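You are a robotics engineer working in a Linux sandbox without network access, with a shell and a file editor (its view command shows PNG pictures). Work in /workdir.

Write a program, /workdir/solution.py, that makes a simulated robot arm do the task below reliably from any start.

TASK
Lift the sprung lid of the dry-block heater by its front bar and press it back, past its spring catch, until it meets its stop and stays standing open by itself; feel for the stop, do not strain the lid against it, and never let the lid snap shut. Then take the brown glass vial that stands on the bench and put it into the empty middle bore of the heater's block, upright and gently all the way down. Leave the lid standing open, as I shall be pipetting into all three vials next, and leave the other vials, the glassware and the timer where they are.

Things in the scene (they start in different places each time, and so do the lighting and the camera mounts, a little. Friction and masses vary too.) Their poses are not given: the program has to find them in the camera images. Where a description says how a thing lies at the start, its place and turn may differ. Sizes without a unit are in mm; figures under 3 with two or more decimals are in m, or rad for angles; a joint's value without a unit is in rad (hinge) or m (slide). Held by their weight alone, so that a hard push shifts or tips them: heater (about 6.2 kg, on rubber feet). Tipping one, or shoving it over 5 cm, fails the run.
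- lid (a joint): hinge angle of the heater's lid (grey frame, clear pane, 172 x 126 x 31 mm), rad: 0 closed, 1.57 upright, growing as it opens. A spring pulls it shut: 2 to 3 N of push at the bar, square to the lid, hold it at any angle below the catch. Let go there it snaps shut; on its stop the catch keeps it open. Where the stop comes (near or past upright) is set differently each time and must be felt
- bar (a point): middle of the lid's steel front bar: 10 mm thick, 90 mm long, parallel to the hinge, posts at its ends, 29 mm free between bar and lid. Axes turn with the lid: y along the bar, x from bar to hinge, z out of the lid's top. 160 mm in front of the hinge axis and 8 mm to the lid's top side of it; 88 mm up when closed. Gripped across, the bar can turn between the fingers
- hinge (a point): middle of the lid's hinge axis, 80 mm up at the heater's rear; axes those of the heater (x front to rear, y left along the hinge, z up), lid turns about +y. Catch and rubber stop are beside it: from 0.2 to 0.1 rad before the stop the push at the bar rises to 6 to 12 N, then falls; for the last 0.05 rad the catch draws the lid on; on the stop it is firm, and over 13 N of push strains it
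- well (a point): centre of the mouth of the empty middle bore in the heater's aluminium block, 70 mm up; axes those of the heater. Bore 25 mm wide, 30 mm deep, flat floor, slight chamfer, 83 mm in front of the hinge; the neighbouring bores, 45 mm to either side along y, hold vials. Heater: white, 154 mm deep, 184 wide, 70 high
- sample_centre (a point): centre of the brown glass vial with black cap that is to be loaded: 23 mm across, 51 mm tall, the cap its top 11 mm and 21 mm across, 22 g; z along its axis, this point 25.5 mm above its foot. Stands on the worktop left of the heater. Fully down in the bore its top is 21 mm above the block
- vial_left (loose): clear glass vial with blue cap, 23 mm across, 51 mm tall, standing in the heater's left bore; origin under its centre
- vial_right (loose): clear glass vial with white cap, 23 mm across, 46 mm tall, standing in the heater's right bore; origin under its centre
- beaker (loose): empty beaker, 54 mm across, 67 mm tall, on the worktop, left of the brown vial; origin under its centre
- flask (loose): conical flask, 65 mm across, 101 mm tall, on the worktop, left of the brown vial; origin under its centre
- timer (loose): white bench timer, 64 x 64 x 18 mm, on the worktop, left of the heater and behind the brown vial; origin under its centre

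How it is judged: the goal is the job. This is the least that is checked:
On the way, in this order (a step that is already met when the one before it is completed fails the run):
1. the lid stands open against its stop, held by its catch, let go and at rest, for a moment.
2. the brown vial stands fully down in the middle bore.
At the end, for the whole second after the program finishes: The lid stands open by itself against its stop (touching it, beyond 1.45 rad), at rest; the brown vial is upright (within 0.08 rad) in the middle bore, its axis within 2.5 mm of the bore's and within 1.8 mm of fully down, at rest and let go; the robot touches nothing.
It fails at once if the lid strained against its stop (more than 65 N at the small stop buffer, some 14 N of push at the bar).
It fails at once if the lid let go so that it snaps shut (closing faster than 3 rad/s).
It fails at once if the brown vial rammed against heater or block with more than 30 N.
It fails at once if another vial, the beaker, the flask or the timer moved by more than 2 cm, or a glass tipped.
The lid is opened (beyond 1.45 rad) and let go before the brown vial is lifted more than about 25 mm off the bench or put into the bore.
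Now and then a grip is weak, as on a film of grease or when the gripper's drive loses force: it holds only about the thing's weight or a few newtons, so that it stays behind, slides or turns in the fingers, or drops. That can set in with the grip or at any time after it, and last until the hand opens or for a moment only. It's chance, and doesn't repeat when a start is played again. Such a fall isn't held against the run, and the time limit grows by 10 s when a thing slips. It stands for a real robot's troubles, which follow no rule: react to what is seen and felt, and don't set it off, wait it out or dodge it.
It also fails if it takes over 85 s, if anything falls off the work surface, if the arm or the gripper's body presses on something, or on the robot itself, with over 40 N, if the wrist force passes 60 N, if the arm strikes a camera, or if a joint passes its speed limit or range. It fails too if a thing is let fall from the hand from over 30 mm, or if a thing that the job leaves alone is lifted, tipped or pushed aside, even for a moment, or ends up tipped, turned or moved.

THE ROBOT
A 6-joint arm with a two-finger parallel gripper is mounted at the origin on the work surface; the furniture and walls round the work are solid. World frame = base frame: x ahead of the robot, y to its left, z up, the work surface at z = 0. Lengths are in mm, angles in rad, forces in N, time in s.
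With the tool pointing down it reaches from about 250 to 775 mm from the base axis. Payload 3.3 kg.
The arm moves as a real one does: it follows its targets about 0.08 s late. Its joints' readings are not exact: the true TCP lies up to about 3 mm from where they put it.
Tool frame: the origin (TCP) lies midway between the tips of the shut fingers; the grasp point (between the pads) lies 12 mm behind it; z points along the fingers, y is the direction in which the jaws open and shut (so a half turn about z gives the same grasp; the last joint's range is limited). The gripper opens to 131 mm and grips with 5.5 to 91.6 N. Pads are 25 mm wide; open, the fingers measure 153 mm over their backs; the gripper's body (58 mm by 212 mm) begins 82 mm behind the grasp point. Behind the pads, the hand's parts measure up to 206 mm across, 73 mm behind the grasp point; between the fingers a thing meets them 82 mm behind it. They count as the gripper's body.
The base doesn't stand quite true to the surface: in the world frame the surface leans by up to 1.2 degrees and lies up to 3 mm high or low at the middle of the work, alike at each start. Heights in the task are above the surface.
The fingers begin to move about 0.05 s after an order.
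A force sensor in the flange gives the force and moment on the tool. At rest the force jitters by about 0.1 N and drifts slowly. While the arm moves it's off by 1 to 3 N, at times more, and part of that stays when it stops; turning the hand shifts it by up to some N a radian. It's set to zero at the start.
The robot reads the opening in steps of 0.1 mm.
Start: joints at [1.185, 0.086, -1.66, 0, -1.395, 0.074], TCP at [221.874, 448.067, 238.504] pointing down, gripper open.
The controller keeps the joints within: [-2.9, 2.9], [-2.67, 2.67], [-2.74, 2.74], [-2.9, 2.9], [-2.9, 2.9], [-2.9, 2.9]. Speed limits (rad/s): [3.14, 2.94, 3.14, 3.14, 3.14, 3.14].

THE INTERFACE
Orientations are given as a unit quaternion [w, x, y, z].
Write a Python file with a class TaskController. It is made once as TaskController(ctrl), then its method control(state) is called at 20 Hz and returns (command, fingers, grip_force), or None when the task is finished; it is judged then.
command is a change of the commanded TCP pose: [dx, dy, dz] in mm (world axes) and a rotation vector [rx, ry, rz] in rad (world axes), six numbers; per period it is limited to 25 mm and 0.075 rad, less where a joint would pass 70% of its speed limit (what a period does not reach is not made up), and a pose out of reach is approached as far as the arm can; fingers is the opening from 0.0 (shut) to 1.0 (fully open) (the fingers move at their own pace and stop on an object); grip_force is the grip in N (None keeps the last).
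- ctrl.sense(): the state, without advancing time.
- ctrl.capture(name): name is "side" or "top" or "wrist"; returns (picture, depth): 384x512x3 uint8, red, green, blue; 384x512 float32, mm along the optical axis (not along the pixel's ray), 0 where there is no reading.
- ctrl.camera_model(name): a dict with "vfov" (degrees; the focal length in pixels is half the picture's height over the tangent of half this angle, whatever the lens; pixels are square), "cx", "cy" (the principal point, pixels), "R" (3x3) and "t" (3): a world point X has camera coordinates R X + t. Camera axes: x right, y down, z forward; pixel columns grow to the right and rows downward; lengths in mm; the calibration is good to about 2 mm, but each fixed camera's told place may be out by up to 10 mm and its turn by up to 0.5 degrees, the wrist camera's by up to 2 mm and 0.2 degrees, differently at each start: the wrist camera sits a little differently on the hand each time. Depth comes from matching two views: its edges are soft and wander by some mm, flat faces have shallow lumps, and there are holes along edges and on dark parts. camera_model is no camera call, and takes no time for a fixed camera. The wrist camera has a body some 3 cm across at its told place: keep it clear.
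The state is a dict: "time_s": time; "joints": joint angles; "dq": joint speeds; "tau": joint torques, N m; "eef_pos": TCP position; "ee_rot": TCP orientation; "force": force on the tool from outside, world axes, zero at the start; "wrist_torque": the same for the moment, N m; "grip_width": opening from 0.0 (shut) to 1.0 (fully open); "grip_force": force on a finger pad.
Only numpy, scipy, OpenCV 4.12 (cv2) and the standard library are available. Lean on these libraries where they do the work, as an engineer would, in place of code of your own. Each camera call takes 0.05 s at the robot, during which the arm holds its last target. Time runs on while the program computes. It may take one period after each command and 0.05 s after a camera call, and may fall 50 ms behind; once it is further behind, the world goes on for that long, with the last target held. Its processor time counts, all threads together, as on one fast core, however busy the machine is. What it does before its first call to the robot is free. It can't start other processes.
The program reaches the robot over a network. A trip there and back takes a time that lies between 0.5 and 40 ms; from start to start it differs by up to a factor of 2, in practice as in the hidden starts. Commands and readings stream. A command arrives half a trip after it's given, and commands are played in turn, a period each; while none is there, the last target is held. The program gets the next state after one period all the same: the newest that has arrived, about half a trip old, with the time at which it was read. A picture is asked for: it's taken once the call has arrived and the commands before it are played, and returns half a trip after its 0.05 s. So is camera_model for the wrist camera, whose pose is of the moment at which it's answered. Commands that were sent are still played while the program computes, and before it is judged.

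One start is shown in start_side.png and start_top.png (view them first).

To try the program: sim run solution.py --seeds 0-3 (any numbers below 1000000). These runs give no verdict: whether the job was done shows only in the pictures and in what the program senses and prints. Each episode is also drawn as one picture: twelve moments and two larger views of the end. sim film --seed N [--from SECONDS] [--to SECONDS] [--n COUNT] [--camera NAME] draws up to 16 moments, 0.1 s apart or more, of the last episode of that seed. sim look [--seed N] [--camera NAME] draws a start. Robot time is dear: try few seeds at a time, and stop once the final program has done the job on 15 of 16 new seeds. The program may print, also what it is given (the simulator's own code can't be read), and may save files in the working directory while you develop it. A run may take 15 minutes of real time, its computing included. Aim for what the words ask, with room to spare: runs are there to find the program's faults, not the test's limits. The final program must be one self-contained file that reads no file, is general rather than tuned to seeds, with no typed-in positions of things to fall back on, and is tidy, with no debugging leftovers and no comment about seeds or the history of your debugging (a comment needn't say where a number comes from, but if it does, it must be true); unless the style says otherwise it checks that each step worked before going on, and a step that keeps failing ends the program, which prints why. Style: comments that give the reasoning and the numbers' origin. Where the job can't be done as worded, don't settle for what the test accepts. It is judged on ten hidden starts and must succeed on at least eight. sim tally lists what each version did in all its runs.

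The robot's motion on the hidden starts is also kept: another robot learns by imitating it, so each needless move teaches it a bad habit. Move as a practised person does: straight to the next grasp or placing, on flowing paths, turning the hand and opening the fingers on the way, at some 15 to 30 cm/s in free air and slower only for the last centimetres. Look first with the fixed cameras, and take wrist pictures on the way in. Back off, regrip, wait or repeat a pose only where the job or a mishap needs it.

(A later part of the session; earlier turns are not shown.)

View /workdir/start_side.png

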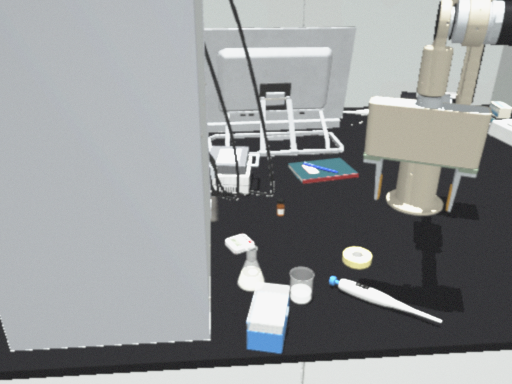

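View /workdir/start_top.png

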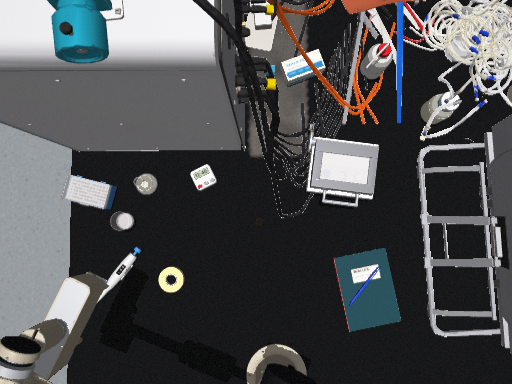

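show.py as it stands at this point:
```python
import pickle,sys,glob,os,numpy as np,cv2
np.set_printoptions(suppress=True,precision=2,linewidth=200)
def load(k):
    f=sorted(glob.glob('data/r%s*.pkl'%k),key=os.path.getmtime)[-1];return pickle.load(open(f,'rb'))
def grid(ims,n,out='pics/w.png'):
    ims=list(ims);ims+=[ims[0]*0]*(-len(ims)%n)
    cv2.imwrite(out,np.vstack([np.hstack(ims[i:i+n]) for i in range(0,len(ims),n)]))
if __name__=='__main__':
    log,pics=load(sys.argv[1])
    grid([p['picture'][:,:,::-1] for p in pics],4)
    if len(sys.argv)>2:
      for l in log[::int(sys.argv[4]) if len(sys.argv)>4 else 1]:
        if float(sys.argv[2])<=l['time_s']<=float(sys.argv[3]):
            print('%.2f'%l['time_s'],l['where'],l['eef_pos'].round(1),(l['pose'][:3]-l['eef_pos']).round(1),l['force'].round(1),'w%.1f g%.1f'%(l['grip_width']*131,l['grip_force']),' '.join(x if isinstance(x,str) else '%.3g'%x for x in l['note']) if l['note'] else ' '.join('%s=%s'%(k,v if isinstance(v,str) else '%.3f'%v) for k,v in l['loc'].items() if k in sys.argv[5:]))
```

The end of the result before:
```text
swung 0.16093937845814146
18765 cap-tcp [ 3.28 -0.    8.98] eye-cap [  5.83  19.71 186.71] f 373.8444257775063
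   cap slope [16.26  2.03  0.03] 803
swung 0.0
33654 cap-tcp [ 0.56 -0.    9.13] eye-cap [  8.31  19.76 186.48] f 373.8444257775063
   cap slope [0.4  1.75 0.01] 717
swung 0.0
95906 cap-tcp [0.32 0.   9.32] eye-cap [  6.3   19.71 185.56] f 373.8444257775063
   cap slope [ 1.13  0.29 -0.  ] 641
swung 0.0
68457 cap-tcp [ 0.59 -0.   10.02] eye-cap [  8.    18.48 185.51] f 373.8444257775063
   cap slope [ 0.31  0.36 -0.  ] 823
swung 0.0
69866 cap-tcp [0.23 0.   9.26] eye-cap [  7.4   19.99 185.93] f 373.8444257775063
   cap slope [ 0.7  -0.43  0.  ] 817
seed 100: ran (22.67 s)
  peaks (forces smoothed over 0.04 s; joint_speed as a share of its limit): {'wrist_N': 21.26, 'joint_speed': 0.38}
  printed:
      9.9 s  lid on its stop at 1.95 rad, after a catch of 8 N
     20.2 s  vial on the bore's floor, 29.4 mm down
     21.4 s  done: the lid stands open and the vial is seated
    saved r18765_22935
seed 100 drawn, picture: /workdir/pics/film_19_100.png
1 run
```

```bash
cd /workdir && cat > pk.py <<'EOF'
import sys,numpy as np,itertools
from show import load
for k in sys.argv[1:]:
    log,pics=load(k); print('==',k)
    f=lambda l:[n for n in l['where'].split('/') if n not in('persist','move','hold')][-1:] 
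    out=[]
    for name,g in itertools.groupby(log,f):
        g=list(g); F=[np.linalg.norm(l['force']) for l in g]; i=int(np.argmax(F))
        out.append('%s %.1f-%.1f F%.0f@%.1f'%(name[0] if name else '',g[0]['time_s'],g[-1]['time_s'],F[i],g[i]['time_s']))
    print(' | '.join(out))
EOF
python3 pk.py 18765 33654 95906
```

```text
== 18765
grip_bar 0.0-4.6 F6@3.9 | close 4.7-4.9 F4@4.9 | lift_lid 5.0-5.8 F26@5.5 | press_lid_home 5.8-9.8 F14@8.8 | open 9.9-10.2 F9@9.9 | open_lid 10.3-10.3 F4@10.3 | grip_vial 10.4-14.8 F6@11.5 | close 14.9-15.1 F3@14.9 | seat_vial 15.2-17.1 F5@16.2 | aim_vial 17.1-17.4 F4@17.1 | seat_vial 17.5-18.2 F4@17.6 | lower_vial 18.3-20.1 F4@20.1 | open 20.2-20.3 F10@20.3 | load_vial 20.4-21.2 F5@20.9 |  21.3-21.3 F3@21.3
== 33654
grip_bar 0.0-4.9 F7@3.5 | close 5.0-5.2 F9@5.2 | lift_lid 5.3-6.1 F10@5.5 | press_lid_home 6.1-10.1 F12@6.1 | open 10.1-10.5 F6@10.2 | open_lid 10.5-10.6 F5@10.6 | grip_vial 10.6-15.8 F8@11.1 | close 15.9-16.1 F3@15.9 | carry_vial 16.2-20.0 F5@17.9 | lower_vial 20.0-21.9 F4@21.2 | open 21.9-22.1 F5@22.0 | load_vial 22.1-23.0 F5@22.6 |  23.0-23.0 F3@23.0
== 95906
grip_bar 0.0-5.0 F3@2.2 | close 5.0-5.3 F1@5.3 | lift_lid 5.3-6.1 F12@6.1 | press_lid_home 6.2-10.1 F14@9.1 | open 10.2-10.5 F6@10.2 | open_lid 10.6-10.6 F1@10.6 | grip_vial 10.7-15.6 F4@11.1 | close 15.7-15.9 F1@15.7 | carry_vial 16.0-19.5 F3@17.0 | lower_vial 19.6-21.6 F2@21.6 | open 21.6-21.8 F7@21.7 | load_vial 21.8-22.7 F2@22.3 |  22.7-22.7 F1@22.7
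```

```bash
cd /workdir && python3 show.py 18765 4.3 6.6 1 give pull; python3 show.py 95906 4.9 6.8 1 give pull;  python3 show.py 33654 4.9 6.8 1 give pull
```

```text
4.33 persist/open_lid/grip_bar/move [442.3 -65.4  93.2] [  5.   -3.3 -10.6] [-0.3  4.  -0.4] w27.9 g0.0 
4.38 persist/open_lid/grip_bar/move [443.8 -66.7  88.7] [ 4.4 -2.5 -7.7] [-0.8  3.7 -0.9] w27.9 g0.0 
4.42 persist/open_lid/grip_bar/move [445.2 -67.6  85.5] [ 3.8 -2.  -5.7] [-0.4  4.2 -1.1] w27.9 g0.0 
4.47 persist/open_lid/grip_bar/move [446.4 -68.2  83.2] [ 3.  -1.6 -4. ] [-0.1  4.  -0.6] w27.9 g0.0 
4.53 persist/open_lid/grip_bar/move [447.3 -68.7  81.6] [ 2.3 -1.2 -2.9] [-0.4  3.8 -0.6] w27.9 g0.0 
4.58 persist/open_lid/grip_bar/move [448.1 -69.1  80.3] [ 1.9 -1.  -2.2] [-0.4  3.4 -1. ] w27.9 g0.0 
4.62 persist/open_lid/grip_bar/hold [448.5 -69.4  79.4] [ 1.5 -0.7 -1.3] [-1.   3.5 -0.9] w27.9 g0.0 
4.67 persist/open_lid/grip_bar/close/hold [448.7 -69.6  78.8] [ 1.2 -0.5 -0.7] [-0.7  3.9 -0.6] w27.9 g0.0 
4.72 persist/open_lid/grip_bar/close/hold [449.  -69.7  78.3] [ 1.  -0.4 -0.2] [-0.6  3.4 -0.6] w27.9 g0.0 
4.78 persist/open_lid/grip_bar/close/hold [449.2 -69.8  78.1] [ 0.8 -0.3 -0. ] [-0.9  3.7 -0.4] w27.7 g0.0 
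4.83 persist/open_lid/grip_bar/close/hold [449.3 -69.8  78.2] [ 0.6 -0.2 -0.1] [-1.   3.8 -0.3] w21.5 g0.0 
4.88 persist/open_lid/grip_bar/close/hold [449.6 -69.8  78.5] [ 0.3 -0.3 -0.3] [-0.1  3.5 -0.6] w11.8 g1.5 
4.92 persist/open_lid/grip_bar/close/hold [450.5 -70.   79.3] [-0.5 -0.1 -1.2] [-4.2  0.7  0.1] w9.7 g10.0 
4.97 persist/open_lid/lift_lid [450.5 -70.   79.3] [-0.5 -0.1 -0.3] [-3.6  1.  -1.3] w9.7 g10.0 give=0.000 pull=1.405
5.03 persist/open_lid/lift_lid [450.5 -70.   79.2] [-0.4 -0.1  1.3] [-3.   0.9 -1. ] w9.7 g10.0 give=0.000 pull=0.816
5.08 persist/open_lid/lift_lid [450.5 -70.   79.2] [-0.2 -0.2  3.7] [-2.7  0.7 -1.1] w9.7 g10.0 give=0.000 pull=0.488
5.12 persist/open_lid/lift_lid [450.4 -70.   79.1] [ 0.1 -0.4  7. ] [ 0.3 -2.1 -1.3] w9.7 g10.0 give=-0.021 pull=-3.529
5.17 persist/open_lid/lift_lid [450.3 -69.9  79.4] [ 0.9 -0.7 10.7] [ 5.9 -2.2 -3.6] w9.7 g10.0 give=-0.254 pull=-8.815
5.22 persist/open_lid/lift_lid [450.4 -70.1  80.7] [ 1.4 -0.8 14.1] [ 2.6  4.  -3.8] w9.7 g10.0 give=-0.264 pull=-3.261
5.28 persist/open_lid/lift_lid [450.5 -70.3  83.2] [ 2.1 -1.  17.2] [-0.5  8.4 -3.5] w9.7 g10.0 give=-0.264 pull=1.320
5.33 persist/open_lid/lift_lid [450.7 -70.4  86.5] [ 3.  -1.4 20.1] [-3.4 12.5 -3.4] w9.7 g10.0 give=-0.164 pull=5.514
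5.38 persist/open_lid/lift_lid [451.1 -70.6  90.7] [ 4.  -1.8 23. ] [-6.2 15.8 -2.5] w9.7 g10.0 give=0.090 pull=9.340
5.42 persist/open_lid/lift_lid [451.7 -70.9  95.7] [ 5.1 -2.3 25. ] [-8.9 17.9 -2. ] w9.7 g10.0 give=0.469 pull=12.482
5.47 persist/open_lid/lift_lid [452.5 -71.2 101.5] [ 6.  -2.8 26.1] [-10.9  19.7  -1.7] w9.7 g10.0 give=0.944 pull=14.859
5.53 persist/open_lid/lift_lid [453.6 -71.7 108.1] [ 6.8 -3.2 26.5] [-13.3  22.    0.1] w9.7 g10.0 give=1.549 pull=18.140
5.58 persist/open_lid/lift_lid [455.2 -72.3 115.2] [ 7.6 -3.8 26.2] [-13.6  19.4   1.2] w9.7 g10.0 give=2.126 pull=17.430
5.62 persist/open_lid/lift_lid [457.1 -72.8 122.6] [ 8.2 -4.4 25.4] [-10.8  12.8   1.2] w9.7 g10.0 give=2.500 pull=12.371
5.67 persist/open_lid/lift_lid [459.2 -73.5 130. ] [ 9.1 -5.1 24.1] [-7.1  8.5 -1.2] w9.7 g10.0 give=2.500 pull=6.564
5.72 persist/open_lid/lift_lid [461.6 -74.5 137.2] [10.1 -5.7 23. ] [-0.9  8.2 -3.2] w9.7 g10.0 give=2.500 pull=0.372
5.78 persist/open_lid/lift_lid [464.3 -75.5 144.7] [11.2 -6.5 21.1] [ 8.3  1.9 -8.7] w9.7 g10.0 give=2.139 pull=-12.013
5.83 persist/open_lid/press_lid_home [467.9 -76.8 152.8] [11.4 -7.  18.7] [ 9.9 -2.4 -8.9] w9.7 g10.0 give=2.139
5.88 persist/open_lid/press_lid_home [472.  -78.6 160.3] [11.4 -7.1 16.6] [ 3.   3.3 -4.6] w9.7 g10.0 give=2.139
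5.92 persist/open_lid/press_lid_home [475.9 -80.4 166.6] [11.7 -7.3 15.6] [-5.9  9.2  2.4] w9.9 g2.5 give=2.139
5.97 persist/open_lid/press_lid_home [479.8 -82.1 172.1] [12.3 -7.7 15.1] [-5.7  8.7  2.6] w11.3 g2.4 give=2.139
6.03 persist/open_lid/press_lid_home [483.7 -84.  177.4] [13.  -8.  14.6] [-4.8  8.   2.3] w11.8 g2.1 give=2.139
6.08 persist/open_lid/press_lid_home [487.9 -86.1 182.6] [13.7 -8.2 13.9] [-5.8  8.1  1.1] w12.0 g2.0 give=2.139
6.12 persist/open_lid/press_lid_home [492.3 -88.2 187.6] [14.3 -8.4 13.2] [-5.4  6.6  2.4] w12.0 g1.9 give=2.139
6.17 persist/open_lid/press_lid_home [496.9 -90.5 192.5] [15.  -8.6 12.4] [-4.9  7.4  1.7] w12.1 g1.8 give=2.139
6.22 persist/open_lid/press_lid_home [501.8 -92.8 197.1] [15.5 -8.8 11.5] [-3.9  7.9  1.3] w12.1 g1.7 give=2.139
6.28 persist/open_lid/press_lid_home [506.8 -95.2 201.5] [15.4 -8.7 10.3] [-3.6  8.   2.1] w12.1 g1.7 give=2.139
6.33 persist/open_lid/press_lid_home [512.  -97.8 205.6] [14.9 -8.3  8.8] [-3.9  7.5  2.4] w12.1 g1.6 give=2.139
6.38 persist/open_lid/press_lid_home [ 517.3 -100.3  209.4] [13.7 -7.7  7.2] [-3.5  5.8  3.3] w12.1 g1.6 give=2.139
6.42 persist/open_lid/press_lid_home [ 522.7 -102.9  212.8] [12.1 -6.9  5.7] [-4.   6.2  2.7] w12.1 g1.5 give=2.139
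6.47 persist/open_lid/press_lid_home [ 527.8 -105.4  215.6] [10.5 -6.1  4.5] [-3.3  6.2  2. ] w12.1 g1.5 give=2.139
6.53 persist/open_lid/press_lid_home [ 532.2 -107.6  217.7] [ 9.2 -5.4  3.7] [-3.8  5.5  2.7] w12.1 g1.4 give=2.139
6.58 persist/open_lid/press_lid_home [ 536.1 -109.5  219.4] [ 8.2 -4.8  3. ] [-3.4  5.   2.4] w12.1 g1.4 give=2.139
4.93 persist/open_lid/grip_bar/move [ 508.3 -202.1   83.7] [ 1.2 -1.3 -2.5] [ 1.  -0.1  0.5] w27.9 g0.0 
4.98 persist/open_lid/grip_bar/hold [ 508.9 -202.4   83.1] [ 0.6 -0.9 -1.9] [0.8 0.1 0.4] w27.9 g0.0 
5.03 persist/open_lid/grip_bar/close/hold [ 509.3 -202.7   82.7] [ 0.2 -0.7 -1.6] [ 0.  -0.1  0.4] w27.9 g0.0 
5.08 persist/open_lid/grip_bar/close/hold [ 509.7 -202.9   82.4] [-0.2 -0.4 -1.3] [0.3 0.3 0.4] w27.9 g0.0 
5.13 persist/open_lid/grip_bar/close/hold [ 509.7 -203.    82.2] [-0.3 -0.3 -1. ] [0.3 0.5 0.4] w27.7 g0.0 
5.18 persist/open_lid/grip_bar/close/hold [ 509.7 -203.    82. ] [-0.2 -0.3 -0.9] [0.6 0.1 0.2] w21.5 g0.0 
5.23 persist/open_lid/grip_bar/close/hold [ 509.7 -203.1   82. ] [-0.2 -0.3 -0.9] [0.7 0.3 0.3] w11.8 g0.0 
5.28 persist/open_lid/grip_bar/close/hold [ 509.8 -203.2   82.2] [-0.3 -0.2 -1. ] [-0.2  0.9  0.2] w9.7 g10.0 
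5.33 persist/open_lid/lift_lid [ 509.8 -203.2   82.2] [-0.3 -0.2 -0.2] [0.  0.7 0.1] w9.7 g10.0 give=0.000 pull=0.249
5.38 persist/open_lid/lift_lid [ 509.8 -203.1   82.1] [-0.2 -0.2  1.4] [-0.1  0.6  0.2] w9.7 g10.0 give=0.000 pull=0.296
5.43 persist/open_lid/lift_lid [ 509.8 -203.1   82.1] [-0.  -0.3  3.9] [0.3 0.3 0.2] w9.7 g10.0 give=0.000 pull=-0.128
5.48 persist/open_lid/lift_lid [ 509.9 -203.2   82.2] [ 0.1 -0.4  7. ] [-2.8  1.7  0. ] w9.7 g10.0 give=0.009 pull=3.236
5.53 persist/open_lid/lift_lid [ 509.8 -203.2   82.3] [ 0.6 -0.5 10.9] [ 1.2  0.8 -1.5] w9.7 g10.0 give=0.009 pull=-1.045
5.58 persist/open_lid/lift_lid [ 509.8 -203.2   83.4] [ 1.3 -0.7 14.5] [ 3.5  0.1 -3.1] w9.7 g10.0 give=-0.015 pull=-3.613
5.63 persist/open_lid/lift_lid [ 509.9 -203.2   86. ] [ 2.1 -1.  17.4] [ 4.4  0.6 -3.3] w9.7 g10.0 give=-0.073 pull=-4.443
5.68 persist/open_lid/lift_lid [ 510.2 -203.3   90. ] [ 3.1 -1.3 19.6] [ 4.2  3.9 -2.8] w9.7 g10.0 give=-0.084 pull=-3.286
5.73 persist/open_lid/lift_lid [ 510.6 -203.5   95.1] [ 4.4 -1.6 21.6] [ 3.2  7.3 -2.3] w9.7 g10.0 give=-0.084 pull=-1.290
5.78 persist/open_lid/lift_lid [ 511.3 -203.8  100.8] [ 5.7 -2.  22.8] [ 2.2  9.  -2.8] w9.7 g10.0 give=-0.084 pull=-0.081
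5.83 persist/open_lid/lift_lid [ 512.2 -204.1  106.9] [ 7.  -2.4 23.4] [ 1.1  9.6 -2. ] w9.7 g10.0 give=-0.084 pull=1.163
5.88 persist/open_lid/lift_lid [ 513.6 -204.5  113.6] [ 8.2 -2.9 23.4] [-0.6 10.  -1.6] w9.7 g10.0 give=-0.084 pull=2.839
5.93 persist/open_lid/lift_lid [ 515.2 -205.   120.4] [ 9.3 -3.3 23.1] [-2.8 10.1 -0.7] w9.7 g10.0 give=-0.006 pull=4.948
5.98 persist/open_lid/lift_lid [ 517.3 -205.7  127.3] [10.1 -3.6 22.6] [-4.1  9.9  0.3] w9.7 g10.0 give=0.125 pull=6.276
6.03 persist/open_lid/lift_lid [ 519.5 -206.4  133.9] [10.9 -3.8 22.2] [-5.6 10.4  0.8] w9.7 g10.0 give=0.317 pull=7.804
6.08 persist/open_lid/lift_lid [ 521.7 -207.1  140.3] [12.1 -4.3 21.8] [-1.3  9.6 -3.2] w9.7 g10.0 give=0.317 pull=1.860
6.13 persist/open_lid/lift_lid [ 524.7 -208.   147.9] [13.  -4.7 19.8] [ 6.4  6.5 -7.7] w9.7 g10.0 give=0.125 pull=-7.793
6.18 persist/open_lid/press_lid_home [ 528.9 -209.2  156.7] [12.7 -4.7 16.6] [ 4.9  7.9 -4.2] w9.7 g10.0 give=0.125
6.23 persist/open_lid/press_lid_home [ 533.4 -210.5  164.6] [12.3 -4.8 14.1] [ 1.6  9.  -2.3] w9.7 g10.0 give=0.125
6.28 persist/open_lid/press_lid_home [ 537.6 -211.8  171.1] [12.5 -4.9 12.7] [-1.9  5.7 -1.9] w9.9 g1.5 give=0.125
6.33 persist/open_lid/press_lid_home [ 541.6 -213.5  176.8] [13.1 -4.8 12. ] [-1.   2.8 -2.7] w11.3 g1.1 give=0.125
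6.38 persist/open_lid/press_lid_home [ 545.6 -215.1  182. ] [14.  -4.8 11.6] [-1.6  3.4 -1.9] w11.8 g1.2 give=0.125
6.43 persist/open_lid/press_lid_home [ 549.7 -216.6  187.1] [15.  -4.9 11. ] [-1.7  1.5 -1.8] w12.0 g1.2 give=0.125
6.48 persist/open_lid/press_lid_home [ 554.1 -218.3  192. ] [15.8 -4.9 10.3] [-1.3  2.  -1. ] w12.0 g1.2 give=0.125
6.53 persist/open_lid/press_lid_home [ 558.8 -219.9  196.9] [16.4 -5.   9.5] [-0.9  2.  -0.2] w12.0 g1.2 give=0.125
6.58 persist/open_lid/press_lid_home [ 563.7 -221.6  201.5] [17.1 -5.2  8.5] [-1.4  2.2 -0.3] w12.1 g1.2 give=0.125
6.63 persist/open_lid/press_lid_home [ 568.9 -223.3  205.9] [17.1 -5.2  7.3] [-1.2  3.4 -0.3] w12.1 g1.3 give=0.125
6.68 persist/open_lid/press_lid_home [ 574.3 -225.   210. ] [16.5 -5.   5.8] [-1.9  3.6  1. ] w12.1 g1.3 give=0.125
6.73 persist/open_lid/press_lid_home [ 579.8 -226.9  213.9] [15.3 -4.6  4.1] [-1.   2.   2.3] w12.1 g1.3 give=0.125
6.78 persist/open_lid/press_lid_home [ 585.4 -228.8  217.3] [13.7 -3.9  2.5] [-2.1  3.7  2.3] w12.1 g1.4 give=0.125
4.93 persist/open_lid/grip_bar/hold [ 515.1 -226.5   83.5] [ 0.7 -0.1 -2.1] [ 2.8 -3.9  1.2] w27.9 g0.0 
4.98 persist/open_lid/grip_bar/close/hold [ 515.5 -226.5   83.1] [ 0.2 -0.1 -1.6] [ 2.4 -3.7  1.4] w27.9 g0.0 
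5.03 persist/open_lid/grip_bar/close/hold [ 515.8 -226.5   82.7] [-0.1 -0.  -1.2] [ 2.9 -4.1  1.3] w27.9 g0.0 
5.08 persist/open_lid/grip_bar/close/hold [ 515.9 -226.5   82.5] [-0.2 -0.1 -1. ] [ 2.4 -4.1  1.2] w27.1 g0.0 
5.13 persist/open_lid/grip_bar/close/hold [ 515.9 -226.4   82.4] [-0.2 -0.1 -0.9] [ 2.6 -4.2  1.3] w20.1 g0.0 
5.18 persist/open_lid/grip_bar/close/hold [ 515.8 -226.4   82.3] [-0.1 -0.2 -0.8] [-4.4 -5.3  5.1] w10.1 g6.8 
5.23 persist/open_lid/grip_bar/close/hold [ 515.7 -226.3   82.1] [ 0.  -0.2 -0.7] [-6.9 -4.1  0.9] w9.7 g10.0 
5.28 persist/open_lid/lift_lid [ 515.7 -226.3   82.1] [-0.2 -0.2  0.2] [-6.7 -3.9  2.2] w9.7 g10.0 give=0.240 pull=8.998
5.33 persist/open_lid/lift_lid [ 515.7 -226.3   82. ] [-0.3 -0.2  1.9] [-6.6 -4.   2.4] w9.7 g10.0 give=0.475 pull=8.887
5.38 persist/open_lid/lift_lid [ 515.7 -226.3   82. ] [-0.4 -0.2  4.3] [-6.5 -4.   2.5] w9.7 g10.0 give=0.706 pull=8.766
5.43 persist/open_lid/lift_lid [ 515.7 -226.3   82. ] [-0.3 -0.2  7.5] [-6.6 -4.   1.8] w9.7 g10.0 give=0.938 pull=8.795
5.48 persist/open_lid/lift_lid [ 515.6 -226.4   82.3] [ 0.2 -0.2 11.3] [ 1.8 -3.  -1.3] w9.7 g10.0 give=0.938 pull=0.450
5.53 persist/open_lid/lift_lid [ 515.5 -226.4   83.7] [ 1.1 -0.3 14.6] [ 8.6 -3.7 -3.7] w9.7 g10.0 give=0.790 pull=-6.705
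5.58 persist/open_lid/lift_lid [ 515.6 -226.4   86.8] [ 2.  -0.5 17. ] [ 8.3 -4.3 -2.9] w9.7 g10.0 give=0.648 pull=-6.530
5.63 persist/open_lid/lift_lid [ 516.  -226.4   91.2] [ 3.  -0.7 18.9] [ 6.8 -3.4 -2.8] w9.7 g10.0 give=0.568 pull=-5.018
5.68 persist/open_lid/lift_lid [ 516.5 -226.4   96.4] [ 4.2 -1.  20.7] [ 4.6 -3.  -3. ] w9.7 g10.0 give=0.568 pull=-3.001
5.73 persist/open_lid/lift_lid [ 517.3 -226.5  102.2] [ 5.5 -1.3 21.8] [ 3.  -2.5 -2. ] w9.7 g10.0 give=0.568 pull=-1.314
5.78 persist/open_lid/lift_lid [ 518.4 -226.6  108.5] [ 6.8 -1.6 22.4] [ 0.9 -3.4 -1.4] w9.7 g10.0 give=0.568 pull=0.578
5.83 persist/open_lid/lift_lid [ 519.9 -226.7  115.2] [ 8.  -1.9 22.4] [-0.2 -2.3 -2.2] w9.7 g10.0 give=0.568 pull=1.354
5.88 persist/open_lid/lift_lid [ 521.7 -226.9  122.1] [ 9.1 -2.2 22. ] [-2.7 -2.9  0. ] w9.7 g10.0 give=0.614 pull=4.154
5.93 persist/open_lid/lift_lid [ 523.8 -227.2  129. ] [ 9.8 -2.4 21.6] [-7.  -3.1  2. ] w9.7 g10.0 give=0.840 pull=8.652
5.98 persist/open_lid/lift_lid [ 526.1 -227.5  135.6] [10.5 -2.6 21.3] [-8.4 -2.   1.5] w9.7 g10.0 give=1.107 pull=9.676
6.03 persist/open_lid/lift_lid [ 528.5 -227.7  142. ] [11.7 -2.9 20.9] [-2.4 -3.4 -1.3] w9.7 g10.0 give=1.107 pull=2.678
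6.08 persist/open_lid/lift_lid [ 531.7 -228.4  149.9] [12.6 -3.  18.7] [ 7.6 -1.4 -5.9] w9.7 g10.0 give=0.906 pull=-8.022
6.13 persist/open_lid/press_lid_home [ 536.  -229.1  158.5] [12.3 -2.9 15.7] [10.7 -0.6 -5.3] w9.7 g10.0 give=0.906
6.18 persist/open_lid/press_lid_home [ 540.7 -229.7  166.2] [12.  -3.  13.4] [ 7.4  0.4 -3.7] w9.7 g10.0 give=0.906
6.23 persist/open_lid/press_lid_home [ 544.9 -230.4  172.5] [12.3 -3.2 12.3] [ 1.4 -2.9 -1.1] w10.3 g0.9 give=0.906
6.28 persist/open_lid/press_lid_home [ 549.  -231.3  178.2] [13.1 -3.  11.6] [ 1.6  0.2 -0.9] w11.5 g1.0 give=0.906
6.33 persist/open_lid/press_lid_home [ 553.1 -232.2  183.4] [14.  -3.  11.1] [ 1.7 -1.4 -0. ] w11.8 g1.0 give=0.906
6.38 persist/open_lid/press_lid_home [ 557.6 -232.8  188.5] [14.7 -3.2 10.6] [ 1.5 -1.6 -0.6] w12.0 g1.1 give=0.906
6.43 persist/open_lid/press_lid_home [ 562.3 -233.5  193.5] [15.4 -3.4  9.9] [ 1.7 -3.3 -1.3] w12.0 g1.1 give=0.906
6.48 persist/open_lid/press_lid_home [ 567.3 -234.3  198.3] [16.1 -3.6  9.1] [ 1.5 -2.4 -1. ] w12.0 g1.1 give=0.906
6.53 persist/open_lid/press_lid_home [ 572.5 -235.1  202.9] [16.6 -3.7  8.3] [ 1.  -1.1 -0. ] w12.1 g1.1 give=0.906
6.58 persist/open_lid/press_lid_home [ 578.  -235.9  207.3] [16.6 -3.8  7.1] [ 0.8 -1.7 -0.5] w12.1 g1.2 give=0.906
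6.63 persist/open_lid/press_lid_home [ 583.6 -236.8  211.4] [15.9 -3.7  5.6] [-0.5 -1.7 -0.3] w12.1 g1.2 give=0.906
6.68 persist/open_lid/press_lid_home [ 589.4 -237.8  215.2] [14.6 -3.5  4. ] [ 0.4 -0.7  1.6] w12.1 g1.3 give=0.906
6.73 persist/open_lid/press_lid_home [ 595.2 -238.8  218.6] [13.  -3.1  2.4] [-0.4 -1.3  2.8] w12.1 g1.3 give=0.906
6.78 persist/open_lid/press_lid_home [ 600.6 -239.9  221.3] [11.3 -2.7  1.2] [ 0.7 -1.1  1.9] w12.1 g1.3 give=0.906
```

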